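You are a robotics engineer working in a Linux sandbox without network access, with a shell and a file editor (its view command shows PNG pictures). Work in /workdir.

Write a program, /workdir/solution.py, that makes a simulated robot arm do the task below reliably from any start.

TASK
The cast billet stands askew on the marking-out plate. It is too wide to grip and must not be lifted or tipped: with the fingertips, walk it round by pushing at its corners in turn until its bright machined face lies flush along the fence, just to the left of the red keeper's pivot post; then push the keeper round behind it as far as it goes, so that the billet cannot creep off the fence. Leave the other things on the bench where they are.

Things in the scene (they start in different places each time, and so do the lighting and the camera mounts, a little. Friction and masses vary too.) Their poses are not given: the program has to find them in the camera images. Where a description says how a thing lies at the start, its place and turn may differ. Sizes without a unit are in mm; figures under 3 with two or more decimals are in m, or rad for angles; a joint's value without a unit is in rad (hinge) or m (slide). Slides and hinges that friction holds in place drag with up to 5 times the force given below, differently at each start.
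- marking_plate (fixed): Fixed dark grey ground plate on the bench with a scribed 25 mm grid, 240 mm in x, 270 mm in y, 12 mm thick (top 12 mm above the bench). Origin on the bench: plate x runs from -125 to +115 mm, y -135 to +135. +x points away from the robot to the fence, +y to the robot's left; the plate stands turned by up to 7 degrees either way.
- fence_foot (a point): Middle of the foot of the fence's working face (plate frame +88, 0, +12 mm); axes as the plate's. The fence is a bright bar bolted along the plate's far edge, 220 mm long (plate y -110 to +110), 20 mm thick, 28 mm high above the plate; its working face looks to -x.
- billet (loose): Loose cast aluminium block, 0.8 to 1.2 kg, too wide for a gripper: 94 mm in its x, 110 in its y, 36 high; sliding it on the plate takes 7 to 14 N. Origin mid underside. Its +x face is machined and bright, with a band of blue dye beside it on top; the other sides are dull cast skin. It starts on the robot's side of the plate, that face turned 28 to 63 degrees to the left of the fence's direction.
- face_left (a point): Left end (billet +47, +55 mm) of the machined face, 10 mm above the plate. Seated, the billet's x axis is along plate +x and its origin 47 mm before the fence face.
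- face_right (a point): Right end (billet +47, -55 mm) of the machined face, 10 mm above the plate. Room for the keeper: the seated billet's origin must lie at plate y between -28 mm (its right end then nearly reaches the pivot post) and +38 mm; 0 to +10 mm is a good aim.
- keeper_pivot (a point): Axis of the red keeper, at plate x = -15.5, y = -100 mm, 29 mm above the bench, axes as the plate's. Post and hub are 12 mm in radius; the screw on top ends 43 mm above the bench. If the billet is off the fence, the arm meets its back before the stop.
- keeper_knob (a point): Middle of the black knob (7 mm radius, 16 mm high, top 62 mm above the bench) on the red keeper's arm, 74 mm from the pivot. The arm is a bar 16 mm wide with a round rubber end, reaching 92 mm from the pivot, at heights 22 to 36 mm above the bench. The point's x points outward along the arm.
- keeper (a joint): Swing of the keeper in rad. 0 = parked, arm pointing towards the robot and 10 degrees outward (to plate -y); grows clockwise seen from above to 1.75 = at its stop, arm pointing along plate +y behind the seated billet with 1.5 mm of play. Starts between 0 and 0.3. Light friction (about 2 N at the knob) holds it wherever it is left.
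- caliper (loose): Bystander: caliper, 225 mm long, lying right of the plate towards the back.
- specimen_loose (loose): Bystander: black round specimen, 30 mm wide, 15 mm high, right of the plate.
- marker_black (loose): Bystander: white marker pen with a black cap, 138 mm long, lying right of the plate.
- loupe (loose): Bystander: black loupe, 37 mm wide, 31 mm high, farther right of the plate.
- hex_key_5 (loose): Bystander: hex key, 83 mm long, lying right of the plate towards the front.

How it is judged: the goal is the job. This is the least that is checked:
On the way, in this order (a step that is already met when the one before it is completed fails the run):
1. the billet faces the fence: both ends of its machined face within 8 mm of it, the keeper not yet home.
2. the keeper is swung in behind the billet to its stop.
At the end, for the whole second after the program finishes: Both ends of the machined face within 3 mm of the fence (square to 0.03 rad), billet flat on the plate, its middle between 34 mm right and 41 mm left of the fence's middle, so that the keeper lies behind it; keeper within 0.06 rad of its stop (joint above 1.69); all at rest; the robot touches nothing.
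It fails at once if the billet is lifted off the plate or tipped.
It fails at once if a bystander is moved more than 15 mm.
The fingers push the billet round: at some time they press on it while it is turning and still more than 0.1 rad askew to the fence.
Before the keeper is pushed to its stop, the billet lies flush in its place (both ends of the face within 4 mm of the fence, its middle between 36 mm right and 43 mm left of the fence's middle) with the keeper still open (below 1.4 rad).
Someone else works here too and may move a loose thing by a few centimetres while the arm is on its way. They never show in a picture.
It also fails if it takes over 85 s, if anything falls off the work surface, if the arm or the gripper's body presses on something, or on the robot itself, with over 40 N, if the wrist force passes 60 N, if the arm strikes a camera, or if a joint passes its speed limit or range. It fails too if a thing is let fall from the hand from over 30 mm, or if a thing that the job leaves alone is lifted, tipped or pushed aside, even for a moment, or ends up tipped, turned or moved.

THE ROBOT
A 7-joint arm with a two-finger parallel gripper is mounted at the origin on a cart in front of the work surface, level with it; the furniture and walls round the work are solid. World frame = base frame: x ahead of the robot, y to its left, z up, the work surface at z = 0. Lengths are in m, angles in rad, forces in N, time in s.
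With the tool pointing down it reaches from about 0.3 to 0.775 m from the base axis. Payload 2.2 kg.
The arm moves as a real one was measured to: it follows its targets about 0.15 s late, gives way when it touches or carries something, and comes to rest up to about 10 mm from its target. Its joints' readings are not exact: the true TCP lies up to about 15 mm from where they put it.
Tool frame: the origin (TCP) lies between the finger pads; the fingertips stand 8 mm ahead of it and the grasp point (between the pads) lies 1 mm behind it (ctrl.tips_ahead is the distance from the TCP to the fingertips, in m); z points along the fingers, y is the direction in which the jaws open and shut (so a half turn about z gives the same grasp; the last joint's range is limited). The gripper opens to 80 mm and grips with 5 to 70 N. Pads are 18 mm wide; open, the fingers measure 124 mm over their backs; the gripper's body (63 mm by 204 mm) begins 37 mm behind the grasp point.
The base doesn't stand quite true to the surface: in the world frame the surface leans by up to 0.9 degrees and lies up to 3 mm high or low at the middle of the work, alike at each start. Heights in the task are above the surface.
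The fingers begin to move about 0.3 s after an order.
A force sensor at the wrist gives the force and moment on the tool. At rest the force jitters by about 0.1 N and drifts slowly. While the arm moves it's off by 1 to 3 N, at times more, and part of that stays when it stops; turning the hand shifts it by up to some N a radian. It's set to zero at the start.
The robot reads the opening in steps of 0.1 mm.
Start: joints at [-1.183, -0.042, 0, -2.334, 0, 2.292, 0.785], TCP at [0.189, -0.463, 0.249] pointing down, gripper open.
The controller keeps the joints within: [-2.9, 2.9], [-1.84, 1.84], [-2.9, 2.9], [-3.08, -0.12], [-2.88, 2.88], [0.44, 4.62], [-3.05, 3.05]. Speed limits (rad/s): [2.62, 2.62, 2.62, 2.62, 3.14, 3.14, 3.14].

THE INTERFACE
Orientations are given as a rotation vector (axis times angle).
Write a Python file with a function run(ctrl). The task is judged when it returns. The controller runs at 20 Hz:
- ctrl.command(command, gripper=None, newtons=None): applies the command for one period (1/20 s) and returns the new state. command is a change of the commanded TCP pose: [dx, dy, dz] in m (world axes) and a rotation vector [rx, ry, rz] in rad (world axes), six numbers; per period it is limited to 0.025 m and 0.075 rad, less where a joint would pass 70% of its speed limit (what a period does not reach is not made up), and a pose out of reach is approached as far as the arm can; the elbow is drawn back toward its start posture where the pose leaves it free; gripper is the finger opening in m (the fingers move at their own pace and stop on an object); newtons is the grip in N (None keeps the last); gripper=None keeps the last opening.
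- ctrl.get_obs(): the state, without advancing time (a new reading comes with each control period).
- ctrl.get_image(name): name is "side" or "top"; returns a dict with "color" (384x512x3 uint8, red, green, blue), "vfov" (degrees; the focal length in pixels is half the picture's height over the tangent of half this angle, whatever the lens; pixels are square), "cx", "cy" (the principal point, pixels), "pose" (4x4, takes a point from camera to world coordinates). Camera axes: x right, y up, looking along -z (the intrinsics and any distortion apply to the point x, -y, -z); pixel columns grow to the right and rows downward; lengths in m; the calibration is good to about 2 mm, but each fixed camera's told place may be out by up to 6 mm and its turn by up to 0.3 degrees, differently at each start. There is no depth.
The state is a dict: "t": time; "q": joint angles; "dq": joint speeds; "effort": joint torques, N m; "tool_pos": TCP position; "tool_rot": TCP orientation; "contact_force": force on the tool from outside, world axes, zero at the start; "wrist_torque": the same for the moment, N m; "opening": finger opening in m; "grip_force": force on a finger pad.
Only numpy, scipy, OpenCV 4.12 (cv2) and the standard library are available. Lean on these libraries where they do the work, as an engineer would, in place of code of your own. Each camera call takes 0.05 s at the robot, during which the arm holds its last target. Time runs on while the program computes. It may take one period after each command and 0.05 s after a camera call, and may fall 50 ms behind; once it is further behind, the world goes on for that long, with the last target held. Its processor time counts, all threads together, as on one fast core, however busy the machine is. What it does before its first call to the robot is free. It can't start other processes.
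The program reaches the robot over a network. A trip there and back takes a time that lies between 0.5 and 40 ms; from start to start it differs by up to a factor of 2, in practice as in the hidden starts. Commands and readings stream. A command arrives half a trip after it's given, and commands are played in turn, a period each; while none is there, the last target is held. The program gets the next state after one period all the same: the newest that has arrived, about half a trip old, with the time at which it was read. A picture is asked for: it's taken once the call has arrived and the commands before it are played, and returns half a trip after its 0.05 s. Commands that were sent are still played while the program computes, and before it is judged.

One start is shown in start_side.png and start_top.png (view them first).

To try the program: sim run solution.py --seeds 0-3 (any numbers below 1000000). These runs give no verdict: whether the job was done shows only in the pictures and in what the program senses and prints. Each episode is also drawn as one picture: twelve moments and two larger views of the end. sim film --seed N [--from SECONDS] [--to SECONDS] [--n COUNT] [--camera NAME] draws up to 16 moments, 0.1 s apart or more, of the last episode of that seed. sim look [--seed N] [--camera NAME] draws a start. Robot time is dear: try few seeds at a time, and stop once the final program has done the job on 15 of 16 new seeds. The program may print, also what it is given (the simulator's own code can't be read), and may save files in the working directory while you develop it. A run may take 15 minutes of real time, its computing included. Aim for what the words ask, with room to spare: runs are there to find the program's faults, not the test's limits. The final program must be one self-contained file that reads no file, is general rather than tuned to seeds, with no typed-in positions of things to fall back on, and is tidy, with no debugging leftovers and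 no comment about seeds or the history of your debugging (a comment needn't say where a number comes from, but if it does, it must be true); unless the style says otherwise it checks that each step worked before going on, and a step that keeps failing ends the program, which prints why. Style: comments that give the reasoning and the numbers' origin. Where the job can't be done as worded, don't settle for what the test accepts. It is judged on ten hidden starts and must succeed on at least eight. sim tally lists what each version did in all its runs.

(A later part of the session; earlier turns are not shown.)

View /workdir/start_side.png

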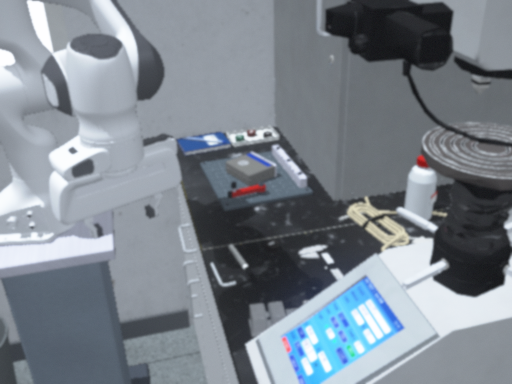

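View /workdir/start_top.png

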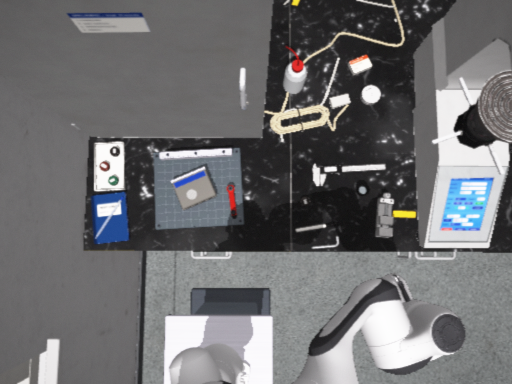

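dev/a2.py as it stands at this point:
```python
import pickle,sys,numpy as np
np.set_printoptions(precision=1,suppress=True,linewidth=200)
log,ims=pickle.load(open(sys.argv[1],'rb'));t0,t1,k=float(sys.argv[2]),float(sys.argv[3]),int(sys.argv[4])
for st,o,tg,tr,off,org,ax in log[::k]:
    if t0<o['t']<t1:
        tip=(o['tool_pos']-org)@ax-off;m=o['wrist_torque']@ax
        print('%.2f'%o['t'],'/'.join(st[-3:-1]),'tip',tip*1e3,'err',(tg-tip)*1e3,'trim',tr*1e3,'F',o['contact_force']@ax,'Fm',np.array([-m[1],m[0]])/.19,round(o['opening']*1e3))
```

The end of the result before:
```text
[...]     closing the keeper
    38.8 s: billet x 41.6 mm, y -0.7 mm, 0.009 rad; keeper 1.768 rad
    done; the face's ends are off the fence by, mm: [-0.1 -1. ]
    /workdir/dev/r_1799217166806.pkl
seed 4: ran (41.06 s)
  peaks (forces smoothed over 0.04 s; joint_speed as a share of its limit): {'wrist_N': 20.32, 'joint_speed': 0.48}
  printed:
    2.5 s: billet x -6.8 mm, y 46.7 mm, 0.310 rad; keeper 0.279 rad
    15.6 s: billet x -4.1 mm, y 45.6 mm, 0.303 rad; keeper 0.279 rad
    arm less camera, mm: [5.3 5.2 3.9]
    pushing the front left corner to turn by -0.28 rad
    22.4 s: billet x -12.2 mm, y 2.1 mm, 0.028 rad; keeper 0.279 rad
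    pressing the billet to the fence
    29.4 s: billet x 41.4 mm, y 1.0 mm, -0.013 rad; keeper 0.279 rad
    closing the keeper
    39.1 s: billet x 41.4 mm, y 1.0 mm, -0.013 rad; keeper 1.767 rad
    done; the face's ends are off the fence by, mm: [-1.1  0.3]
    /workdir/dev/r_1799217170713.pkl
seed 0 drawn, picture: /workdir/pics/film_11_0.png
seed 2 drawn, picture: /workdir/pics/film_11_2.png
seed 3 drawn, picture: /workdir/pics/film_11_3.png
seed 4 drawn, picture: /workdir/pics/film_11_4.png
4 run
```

```bash
cd /workdir; python3 dev/a2.py dev/r_1799217186092.pkl 43.5 51 3 | cut -c1-150; echo; python3 dev/a2.py dev/r_1799217191556.pkl 4 15 3 | cut -c1-150
```

View /workdir/pics/film_11_3.png

```text
43.61 lower/follow tip [ -77.1 -132.5   55.2] err [-0.3 -0.4 -1.1] trim [ 5.9  0.1 -3.6] F [-0.2 -1.6  0.2] Fm [ 0.  -0.4] 0
43.76 lower/follow tip [ -76.6 -133.    52.7] err [-0.8  0.1 -4.4] trim [ 5.6  0.  -2.9] F [-0.5 -1.3  0.8] Fm [ 0.  -0.3] 0
43.91 lower/follow tip [ -77.5 -133.    47.6] err [ 0.1  0.1 -5.1] trim [ 5.4  0.1 -3.3] F [-0.1 -1.8  0.3] Fm [-0.1 -0.3] 0
44.06 lower/follow tip [ -78.  -132.9   41.2] err [ 0.6 -0.  -4.5] trim [ 5.5  0.1 -3.8] F [-0.5 -2.1  0.2] Fm [-0.1 -0.3] 0
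44.21 lower/follow tip [ -77.8 -132.9   34.8] err [ 0.4  0.  -4. ] trim [ 5.8  0.1 -4. ] F [ 0.1 -1.6  0.3] Fm [-0.1 -0.3] 0
44.36 lower/follow tip [ -77.4 -132.9   28.8] err [-0.   0.1 -1.8] trim [ 5.9  0.1 -4. ] F [-1.3 -1.4 -0.5] Fm [-0.1 -0.3] 0
44.51 sweep_keeper tip [ -76.6 -133.    25.3] err [-0.8  0.1  1.7] trim [ 5.8  0.2 -3.8] F [-0.2 -1.1 -0.2] Fm [-0.1 -0.3] 0
44.66 sweep_keeper tip [ -76.2 -132.8   25.1] err [-3.5  4.7  1.9] trim [ 5.3  0.2 -3. ] F [ 0.5 -2.   0.3] Fm [ 0.  -0.4] 0
44.81 sweep_keeper tip [ -76.3 -130.    25.1] err [-5.4  7.   1.9] trim [ 4.1  1.3 -2.2] F [-0.2 -1.5 -0.7] Fm [ 0.1 -0.6] 0
44.96 sweep_keeper tip [ -78.2 -121.8   24.3] err [-5.   4.   2.7] trim [ 2.1  2.6 -1.2] F [ 0.3 -1.4 -0.6] Fm [-0.  -0.4] 0
45.11 sweep_keeper tip [ -80.  -115.8   23.6] err [-4.3  3.2  3.4] trim [0.5 2.3 0.2] F [-1.  -5.4  3.3] Fm [-0.1 -3.9] 0
45.26 sweep_keeper tip [ -80.9 -113.5   23.7] err [-4.   6.3  3.3] trim [-1.2  2.8  1.7] F [ 0.1 -4.9  1.6] Fm [ 1.1 -4.1] 0
45.41 sweep_keeper tip [ -81.8 -107.4   23.8] err [-2.9  5.4  3.2] trim [-2.8  4.   3.2] F [ 1.9 -4.6 -1.5] Fm [ 2.5 -4.3] 0
45.56 sweep_keeper tip [ -82.5 -100.7   24.1] err [-1.1  3.8  2.9] trim [-4.1  4.6  4.6] F [ 0.7 -6.4 -1.6] Fm [ 2.  -4.4] 0
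45.71 sweep_keeper tip [-83.3 -95.3  24.8] err [1.  3.3 2.2] trim [-4.6  4.7  5.8] F [-0.  -4.7 -1.7] Fm [ 1.3 -4.3] 0
45.86 sweep_keeper tip [-83.5 -90.7  25.3] err [2.8 3.4 1.7] trim [-4.3  4.8  6.7] F [ 0.2 -5.3 -2.4] Fm [ 0.6 -4.3] 0
46.01 sweep_keeper tip [-83.5 -86.4  25.9] err [4.6 3.7 1.1] trim [-3.3  4.9  7.4] F [-0.5 -5.  -2.9] Fm [-0.1 -4.2] 0
46.16 sweep_keeper tip [-83.1 -81.8  26.7] err [6.3 3.6 0.3] trim [-1.5  5.2  7.7] F [-2.1 -4.  -3.3] Fm [-1.6 -3.9] 0
46.31 sweep_keeper tip [-81.7 -76.5  27.6] err [ 7.   2.8 -0.6] trim [0.8 5.4 7.7] F [-3.4 -4.4 -4.4] Fm [-3.3 -3.2] 0
46.46 sweep_keeper tip [-79.4 -71.   29.1] err [ 6.7  1.9 -2.1] trim [3.3 5.2 7.3] F [-3.9 -1.4 -4.5] Fm [-4.4 -2.5] 0
46.61 sweep_keeper tip [-76.4 -66.1  30.8] err [ 6.   1.6 -3.8] trim [5.6 4.6 6.1] F [-4.2 -2.9 -3.5] Fm [-4.9 -2.1] 0
46.76 sweep_keeper tip [-73.2 -61.5  32. ] err [ 5.4  1.6 -5. ] trim [7.4 3.9 4.1] F [-7.4 -0.7 -1.8] Fm [-6.1 -0.9] 0
46.91 sweep_keeper tip [-70.  -56.1  31.6] err [ 5.   0.8 -4.6] trim [9.1 3.2 1.9] F [-7.1  0.8  1.2] Fm [-7.1  0.5] 0
47.06 sweep_keeper tip [-65.6 -50.6  31.3] err [ 3.6  0.1 -4.3] trim [10.3  2.  -0.1] F [-7.6 -0.1  2.1] Fm [-7.3  1.4] 0
47.21 sweep_keeper tip [-60.7 -46.3  30.7] err [ 2.1  0.5 -3.7] trim [10.7  0.6 -2. ] F [-5.9  0.9  1.5] Fm [-6.7  1.8] 0
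47.36 sweep_keeper tip [-55.8 -43.2  29.6] err [ 1.1  1.7 -2.6] trim [10.4 -0.4 -3.5] F [-5.4  1.1  3.3] Fm [-6.   1.7] 0
47.51 sweep_keeper tip [-51.1 -40.4  28.4] err [ 0.7  2.8 -1.4] trim [ 9.5 -0.7 -4.5] F [-5.3 -0.6  3.5] Fm [-5.3  1.2] 0
47.66 sweep_keeper tip [-46.6 -37.6  27.5] err [ 1.   3.3 -0.5] trim [ 8.5 -0.4 -4.9] F [-5.3 -0.3  3. ] Fm [-4.8  0.9] 0
47.81 sweep_keeper tip [-42.  -34.6  27.4] err [ 1.5  2.9 -0.4] trim [ 7.5  0.1 -5.1] F [-4.  -0.6  3.8] Fm [-4.4  0.4] 0
47.96 sweep_keeper/follow tip [-37.5 -32.   27.4] err [ 1.5  1.8 -0.4] trim [ 6.7  0.7 -5.3] F [-3.8  0.2  4.3] Fm [-4.   0.1] 0
48.11 sweep_keeper/follow tip [-34.1 -30.7  26.9] err [1.  0.5 0.1] trim [ 6.3  1.2 -5.5] F [-4.1  0.2  3. ] Fm [-4.2  1. ] 0
48.26 sweep_keeper/follow tip [-31.7 -30.   26.6] err [ 1.5 -0.2  0.4] trim [ 5.9  1.3 -5.4] F [-4.3 -0.3  3.8] Fm [-4.   0.6] 0
48.41 sweep_keeper/follow tip [-29.3 -29.4  26.6] err [ 1.9 -0.9  0.4] trim [ 5.8  1.1 -5.2] F [-3.7 -0.7  3.4] Fm [-3.7 -0.6] 0
48.56 sweep_keeper/follow tip [-26.8 -29.   26.6] err [ 2.4 -1.2  0.4] trim [ 5.8  0.6 -5. ] F [-4.8  0.5  3.1] Fm [-4.1  1. ] 0
48.71 sweep_keeper/follow tip [-24.8 -28.7  26.6] err [ 3.2 -1.5  0.4] trim [ 6.1  0.  -4.8] F [-5.7  0.6  3.6] Fm [-5.6  1.3] 0
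48.86 sweep_keeper/follow tip [-23.  -28.5  26.7] err [ 4.3 -1.7  0.3] trim [ 6.9 -0.7 -4.6] F [-6.2  1.5  3. ] Fm [-6.   2.3] 0
49.01 sweep_keeper/follow tip [-21.5 -28.4  26.6] err [ 5.7 -1.8  0.4] trim [ 8.  -1.5 -4.5] F [-10.1   2.    6.9] Fm [-10.5   2.4] 0
49.16 sweep_keeper/follow tip [-21.3 -28.5  26.8] err [ 8.4 -1.7  0.2] trim [10.1 -2.3 -4.3] F [-12.7   2.7   5.7] Fm [-13.   3.] 0
49.31 sweep_keeper/follow tip [-21.  -28.6  27. ] err [11.  -1.6  0. ] trim [13.4 -3.  -4.3] F [-16.1   3.3   6.8] Fm [-17.1   3.4] 0
49.46 back_off/move tip [-21.1 -28.7  26.9] err [-0.9 -0.1  0.8] trim [-0.  0. -0.] F [-14.4   2.2   6.9] Fm [-15.6   2.8] 0
49.61 back_off/move tip [-24.  -29.4  25.7] err [-10.3  -0.1  10.5] trim [ 0.2 -0.   0.1] F [-0.2  1.2  0.9] Fm [0.4 0.1] 0
49.76 travel/move tip [-33.5 -30.7  28.7] err [-9.3  0.6 13.3] trim [-0.5  0.1  1.5] F [-1.1 -1.  -0.2] Fm [-0.1  0. ] 0
49.91 travel/move tip [-39.3 -30.4  38.5] err [-3.6  0.3 13.7] trim [-2.7  0.4  5.7] F [-1.   0.3 -1. ] Fm [-0.4  0.1] 0
50.06 travel/move tip [-37.4 -28.3  55.5] err [-5.5 -1.7 14.7] trim [-2.7  0.4  5.7] F [-0.   0.7 -0.1] Fm [-0.1  0.1] 0
50.21 travel/move tip [-37.8 -26.3  73.5] err [-6.3 -3.3  1.6] trim [-4.4 -0.5  6.3] F [-0.8  0.5  1.4] Fm [0.  0.2] 0
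50.36 travel/move tip [-46.6 -27.1  78.3] err [-15.6   4.4  -1.1] trim [-5.2 -1.   6.4] F [ 0.1 -1.   0.4] Fm [ 0.4 -0.2] 0
50.51 travel/move tip [-71.3 -21.5  74.9] err [-24.8  11.6   6.1] trim [-5.2 -1.   6.4] F [-1.1 -0.8 -1.5] Fm [ 0.4 -0.4] 0
50.66 travel/move tip [-107.9   -4.4   76.7] err [-26.4   8.9   8.6] trim [-5.2 -1.   6.4] F [-1.9  1.8 -1.1] Fm [0.3 0.3] 0
50.81 travel/move tip [-146.4   11.6   82.7] err [-17.5   4.2   6. ] trim [-5.2 -1.   6.4] F [-2.2  1.6  1.3] Fm [-0.3  0.6] 0
50.96 look/settle tip [-173.6   19.    88.8] err [-1.4  1.   1.2] trim [-5.2 -1.   6.4] F [-2.6  1.2 -0. ] Fm [-0.7  0.5] 0

4.05 touch_billet/settle tip [-28.7  32.5  71.2] err [-3.4 -2.8  3.8] trim [ 4.2  2.3 -2.9] F [ 1.5 -0.2 -1. ] Fm [0.2 0. ] 0
4.20 touch_billet/settle tip [-28.7  32.8  69.9] err [-3.4 -3.1  5.1] trim [ 2.7  1.  -0.9] F [-0.1  0.3  0.2] Fm [-0.   0.2] 0
4.35 touch_billet/settle tip [-28.7  31.5  69.2] err [-3.4 -1.8  5.8] trim [ 1.2 -0.3  1.5] F [-0.2  0.2 -0.2] Fm [-0.1  0.1] 0
4.50 lower/follow tip [-28.  30.  70.] err [-4.1 -0.2  5. ] trim [-0.4 -0.8  4.1] F [-0.4  0.6  0.5] Fm [-0.1 -0.1] 0
4.65 lower/follow tip [-27.7  29.7  72.1] err [-4.4  0.  -0.1] trim [-2.4 -0.8  6. ] F [ 0.3 -0.1  0.5] Fm [-0.  0.] 0
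4.80 lower/follow tip [-29.8  30.1  71.5] err [-2.3 -0.3 -2.4] trim [-4.1 -0.9  6.4] F [ 0.3  0.5 -0. ] Fm [-0.1  0.1] 0
4.95 lower/follow tip [-32.8  29.5  69.1] err [ 0.7  0.2 -2.9] trim [-4.7 -0.9  6.1] F [-0.2  0.2 -0.3] Fm [-0.1  0.2] 0
5.10 lower/follow tip [-34.6  28.6  67.4] err [ 2.5  1.1 -4.2] trim [-4.  -0.7  5.5] F [ 0.4 -0.2 -0.5] Fm [-0.   0.2] 0
5.25 lower/follow tip [-35.4  28.1  66.5] err [ 3.3  1.7 -6.1] trim [-2.8 -0.1  4.3] F [0.1 0.3 0.2] Fm [0.  0.2] 0
5.40 lower/follow tip [-36.   27.9  65.4] err [ 3.9  1.9 -8. ] trim [-1.2  0.7  2.1] F [-0.3  0.6  0.3] Fm [0.1 0.2] 0
5.55 lower/follow tip [-37.9  27.7  61.6] err [ 5.8  2.1 -7.2] trim [ 0.8  1.6 -0.7] F [-0.7  0.2  0.2] Fm [0.  0.1] 0
5.70 lower/follow tip [-38.   28.   56.4] err [ 5.9  1.8 -4.9] trim [ 3.6  2.5 -2.7] F [0.1 0.1 0.1] Fm [-0.   0.2] 0
5.85 lower/follow tip [-35.1  28.8  52.5] err [ 3.   0.9 -3.9] trim [ 5.9  3.2 -3.7] F [ 0.3 -0.2  1.1] Fm [0.9 0.5] 0
6.00 lower/follow tip [-32.5  29.5  52.3] err [ 0.4  0.2 -6.7] trim [ 6.8  3.5 -5. ] F [-2.1 -0.5  5. ] Fm [-2.5 -0.3] 0
6.15 travel/move tip [-32.1  29.6  48.2] err [-0.4 -0.1  4.9] trim [-0.1 -0.   0. ] F [-0.5  0.8  0.8] Fm [-0.3  0.5] 0
6.30 travel/move tip [-30.1  29.4  51.8] err [-2.4  0.1 18.2] trim [-0.1 -0.  -0. ] F [ 0.5 -0.1 -1.3] Fm [-0.2  0.1] 0
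6.45 travel/move tip [-25.1  30.2  65.7] err [-8.2  0.4  9.3] trim [-1.8 -0.1  2.6] F [1.4 0.  1.3] Fm [0.3 0.1] 0
6.60 travel/move tip [-30.2  34.2  73.4] err [-13.7  11.3   1.6] trim [-2.9 -0.2  3.8] F [ 0.6 -2.4  0.2] Fm [ 0.5 -0.4] 0
6.75 travel/move tip [-47.   53.1  72.6] err [-15.1  18.    2.4] trim [-2.9 -0.2  3.8] F [ 2.   0.1 -0.2] Fm [ 0.2 -0.3] 0
6.90 travel/move tip [-68.   82.6  71.7] err [-10.7  11.7   3.3] trim [-2.9 -0.2  3.8] F [-0.6  0.4  0.9] Fm [-0.1  0.6] 0
7.05 travel/move tip [-83.7 103.4  72.8] err [-1.5  0.2  2.2] trim [-2.9 -0.2  3.8] F [-0.9  2.2 -0. ] Fm [-0.4  0.9] 0
7.20 travel/move tip [-88.1 105.9  73.3] err [ 2.8 -2.3 -6.8] trim [-2.  -1.9  4.6] F [0.3 0.9 0.3] Fm [0.2 0.7] 0
7.35 get_down/settle tip [-88.9  98.4  69.4] err [  3.7   5.2 -11.4] trim [-1.5 -1.5  3.9] F [-0.8 -0.2  0. ] Fm [0.2 0. ] 0
7.50 get_down/settle tip [-89.7  97.5  64.1] err [ 4.4  6.1 -6.1] trim [0.3 1.2 0.4] F [ 0.3 -0.  -0.1] Fm [0.1 0.2] 0
7.65 get_down/settle tip [-90.2 100.2  60.8] err [ 5.   3.4 -2.8] trim [ 2.4  3.6 -1.8] F [-0.3 -0.3  0.1] Fm [0.1 0.3] 0
7.80 get_down/settle tip [-88.4 102.7  59.4] err [ 3.1  0.9 -1.4] trim [ 4.4  4.7 -2.8] F [-0.4  0.2  0.3] Fm [0.  0.4] 0
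7.95 lower/follow tip [-85.8 103.8  58.4] err [ 0.6 -0.2 -2.3] trim [ 5.4  4.9 -3.3] F [-0.3 -0.   0.2] Fm [0.1 0.3] 0
8.10 lower/follow tip [-85.1 103.7  54.9] err [-0.1 -0.1 -4.7] trim [ 5.5  4.8 -3.4] F [0.6 0.1 1.5] Fm [0.1 0.3] 0
8.25 lower/follow tip [-85.6 103.5  48.4] err [ 0.3  0.1 -3.9] trim [ 5.5  4.8 -3.6] F [-0.1  0.4 -0. ] Fm [0.1 0.2] 0
8.40 lower/follow tip [-85.6 103.6  41.7] err [ 0.3 -0.  -3.1] trim [ 5.7  4.9 -3.5] F [ 0.4  0.3 -0.1] Fm [0.1 0.3] 0
8.55 lower/follow tip [-85.3 103.8  36. ] err [ 0.  -0.2 -3.2] trim [ 5.8  4.8 -3.2] F [ 0.5  0.5 -0.3] Fm [0.1 0.3] 0
8.70 lower/follow tip [-85.1 103.9  30.8] err [-0.1 -0.3 -3.8] trim [ 5.8  4.7 -3. ] F [ 0.3  0.  -0. ] Fm [0.1 0.3] 0
8.85 feel/follow tip [-84.9 103.9  26.5] err [-0.3 -0.3  0.5] trim [ 5.7  4.6 -3.1] F [-0.2  0.  -0.1] Fm [0.1 0.3] 0
9.00 feel/follow tip [-83.7 103.4  26.1] err [ 0.6 -2.8  0.9] trim [ 5.5  4.5 -2.7] F [-0.6  0.4  0.2] Fm [0.1 0.4] 0
9.15 feel/follow tip [-81.3 100.5  26.6] err [ 0.3 -2.9  0.4] trim [ 5.   4.  -2.4] F [ 0.5 -0.4 -0.3] Fm [0.1 0.2] 0
9.30 feel/follow tip [-79.6  97.4  26.6] err [ 0.8 -2.7  0.4] trim [ 4.6  3.7 -2.2] F [ 0.3 -0.  -0.1] Fm [0.1 0.3] 0
9.45 feel/follow tip [-78.   94.4  26.7] err [ 1.3 -2.7  0.3] trim [ 4.4  3.3 -2.1] F [0.1 0.3 0. ] Fm [0.1 0.3] 0
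9.60 feel/follow tip [-76.1  91.4  26.9] err [ 1.6 -2.8  0.1] trim [ 4.4  3.  -1.9] F [ 0.2 -0.5 -0.2] Fm [0.1 0.3] 0
9.75 feel/follow tip [-74.1  88.5  27.3] err [ 1.7 -2.8 -0.3] trim [ 4.5  2.6 -2. ] F [ 0.3 -0.1 -0.1] Fm [0.1 0.3] 0
9.90 back_off/move tip [-72.7  86.3  27.4] err [-0.2  0.4 -0. ] trim [0. 0. 0.] F [-1.1  1.6 -0.3] Fm [-1.   1.9] 0
10.05 back_off/move tip [-73.1  86.5  27.3] err [-4.8  7.2  5.8] trim [-0.1  0.3  0. ] F [ 0.1 -0.4  0.5] Fm [ 0.2 -0. ] 0
10.20 back_off/move tip [-76.2  95.   29.3] err [-8.9  8.7 12. ] trim [-0.1  0.3  0. ] F [-0.4 -1.3 -0.3] Fm [0.1 0.1] 0
10.35 travel/move tip [-77.5 101.1  35.9] err [-4.7 -1.5 10.9] trim [-2.4  1.   3.4] F [-0.3  0.7 -0.5] Fm [-0.2  0.7] 0
10.50 travel/move tip [-77.6 102.9  47.2] err [-4.6 -3.3 17.6] trim [-3.1  0.8  4.3] F [-0.4  0.1 -0.3] Fm [-0.1  0.2] 0
10.65 travel/move tip [-76.5 102.5  66.8] err [-5.7 -2.9  8.2] trim [-4.   0.3  5. ] F [ 1.2  0.6 -0.5] Fm [0.  0.3] 0
10.80 travel/move tip [-80.2  99.7  77.9] err [ -5.2 -11.2  -2.9] trim [-5.6 -0.5  5.7] F [0.  0.8 1.5] Fm [0.1 0.7] 0
10.95 travel/move tip [-89.7  82.3  74.6] err [ -3.7 -22.4   0.4] trim [-5.6 -0.5  5.7] F [0.1 1.  0.5] Fm [-0.2  1. ] 0
11.10 travel/move tip [-97.8  47.3  71.4] err [ -5.1 -20.9   3.6] trim [-5.6 -0.5  5.7] F [-2.1  0.1 -0.2] Fm [0.1 0.3] 0
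11.25 travel/move tip [-106.1   12.5   72.4] err [ -3.6 -10.    2.6] trim [-5.6 -0.5  5.7] F [-0.9 -1.4 -0.3] Fm [ 0.2 -0.3] 0
11.40 travel/move tip [-113.6   -4.9   74.7] err [ 2.5  2.4 -0.9] trim [-5.3  0.1  5.9] F [-0.3 -1.7  0.6] Fm [ 0.  -0.4] 0
11.55 travel/move tip [-116.5   -5.6   74.8] err [  5.4   3.  -12.5] trim [-4.3  1.2  5.9] F [0.2 0.1 0.6] Fm [0.2 0.3] 0
11.70 get_down/settle tip [-118.4   -4.9   69.8] err [  7.3   2.4 -11.8] trim [-2.4  2.   3.3] F [-0.3  0.5  0. ] Fm [-0.1  0.3] 0
11.85 get_down/settle tip [-118.5   -4.8   63.9] err [ 7.4  2.3 -5.9] trim [ 1.   3.  -0.8] F [ 0.2 -0.5  0.4] Fm [-0.1  0.2] 0
12.00 get_down/settle tip [-115.9   -4.    60.4] err [ 4.8  1.4 -2.4] trim [ 4.   4.  -2.9] F [-0.1 -0.1  0.5] Fm [0.1 0.3] 0
12.15 lower/follow tip [-112.3   -2.8   58.4] err [ 1.2  0.3 -0.4] trim [ 5.5  4.4 -3.6] F [ 0.3  0.6 -0.2] Fm [0.1 0.4] 0
12.30 lower/follow tip [-110.5   -2.2   56.1] err [-0.6 -0.3 -3.9] trim [ 5.7  4.5 -3.6] F [0.3 0.  0.5] Fm [0.2 0.3] 0
12.45 lower/follow tip [-111.    -2.2   50.7] err [-0.1 -0.3 -4.3] trim [ 5.5  4.3 -3.7] F [0.2 0.  0.3] Fm [0.1 0.3] 0
12.60 lower/follow tip [-111.5   -2.3   44.1] err [ 0.3 -0.2 -3.6] trim [ 5.5  4.2 -3.8] F [-0.4 -0.4 -0.2] Fm [0.1 0.3] 0
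12.75 lower/follow tip [-111.3   -2.3   38.1] err [ 0.2 -0.2 -3.4] trim [ 5.7  4.1 -3.6] F [0.6 0.4 0.5] Fm [0.1 0.3] 0
12.90 lower/follow tip [-111.1   -2.2   32.6] err [-0.  -0.3 -3.7] trim [ 5.7  4.  -3.4] F [-0.4  0.5 -0. ] Fm [0.1 0.3] 0
13.05 lower/follow tip [-110.9   -2.2   27.5] err [-0.2 -0.3 -0.5] trim [ 5.7  3.9 -3.4] F [ 0.1  0.5 -0.1] Fm [0.  0.3] 0
13.20 feel/follow tip [-110.    -1.9   25.7] err [0.9 0.8 1.3] trim [ 5.5  3.7 -3.2] F [-0.  -0.2 -0.3] Fm [0.  0.2] 0
13.35 feel/follow tip [-106.8   -0.2   27.1] err [ 0.6  1.3 -0.1] trim [ 5.   3.6 -2.8] F [ 0.1  0.2 -0.6] Fm [0.1 0.2] 0
13.50 feel/follow tip [-103.8    1.7   28. ] err [ 0.7  1.5 -1. ] trim [ 4.4  3.5 -3. ] F [0.1 0.1 0. ] Fm [0.  0.3] 0
13.65 feel/follow tip [-101.4    3.6   27.7] err [ 1.3  1.8 -0.7] trim [ 3.9  3.6 -3.4] F [ 0.1 -0.1  0.4] Fm [-0.1  0.2] 0
13.80 feel/follow tip [-98.7   5.6  27.1] err [ 1.5  2.  -0.1] trim [ 3.6  3.8 -3.6] F [-0.1 -0.2  0. ] Fm [-0.   0.3] 0
13.95 feel/follow tip [-95.6   7.7  26.7] err [1.4 2.  0.3] trim [ 3.4  4.1 -3.6] F [-0.2  0.2  0.1] Fm [-0.1  0.2] 0
14.10 back_off/move tip [-93.5   9.4  26.3] err [-1.8 -1.6  1. ] trim [-0.1 -0.1  0. ] F [-0.4  0.5  1. ] Fm [-0.9  0.4] 0
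14.25 back_off/move tip [-96.1   7.4  25.2] err [-9.3 -6.8 10.8] trim [-0.3 -0.3  0.1] F [ 0.3  0.8 -0.4] Fm [0.2 0.6] 0
14.40 travel/move tip [-97.9   4.6  28.2] err [-8.7 -4.8 13.8] trim [-1.  -0.7  1.6] F [ 0.3 -0.8 -1.2] Fm [-0.1  0.1] 0
14.55 travel/move tip [-102.2    0.6   37.7] err [-4.4 -0.9 14.5] trim [-3.4 -1.6  6. ] F [-1.1 -0.2 -1.3] Fm [-0.2  0.1] 0
14.70 travel/move tip [-101.9    0.6   54.3] err [-4.7 -0.9 15.8] trim [-3.4 -1.6  6. ] F [0.3 0.5 0.8] Fm [-0.1  0.2] 0
14.85 travel/move tip [-101.9    0.6   73.6] err [-6.1 -0.4  1.7] trim [-4.9 -1.9  6.8] F [0.5 0.5 0.4] Fm [0.2 0.2] 0
```

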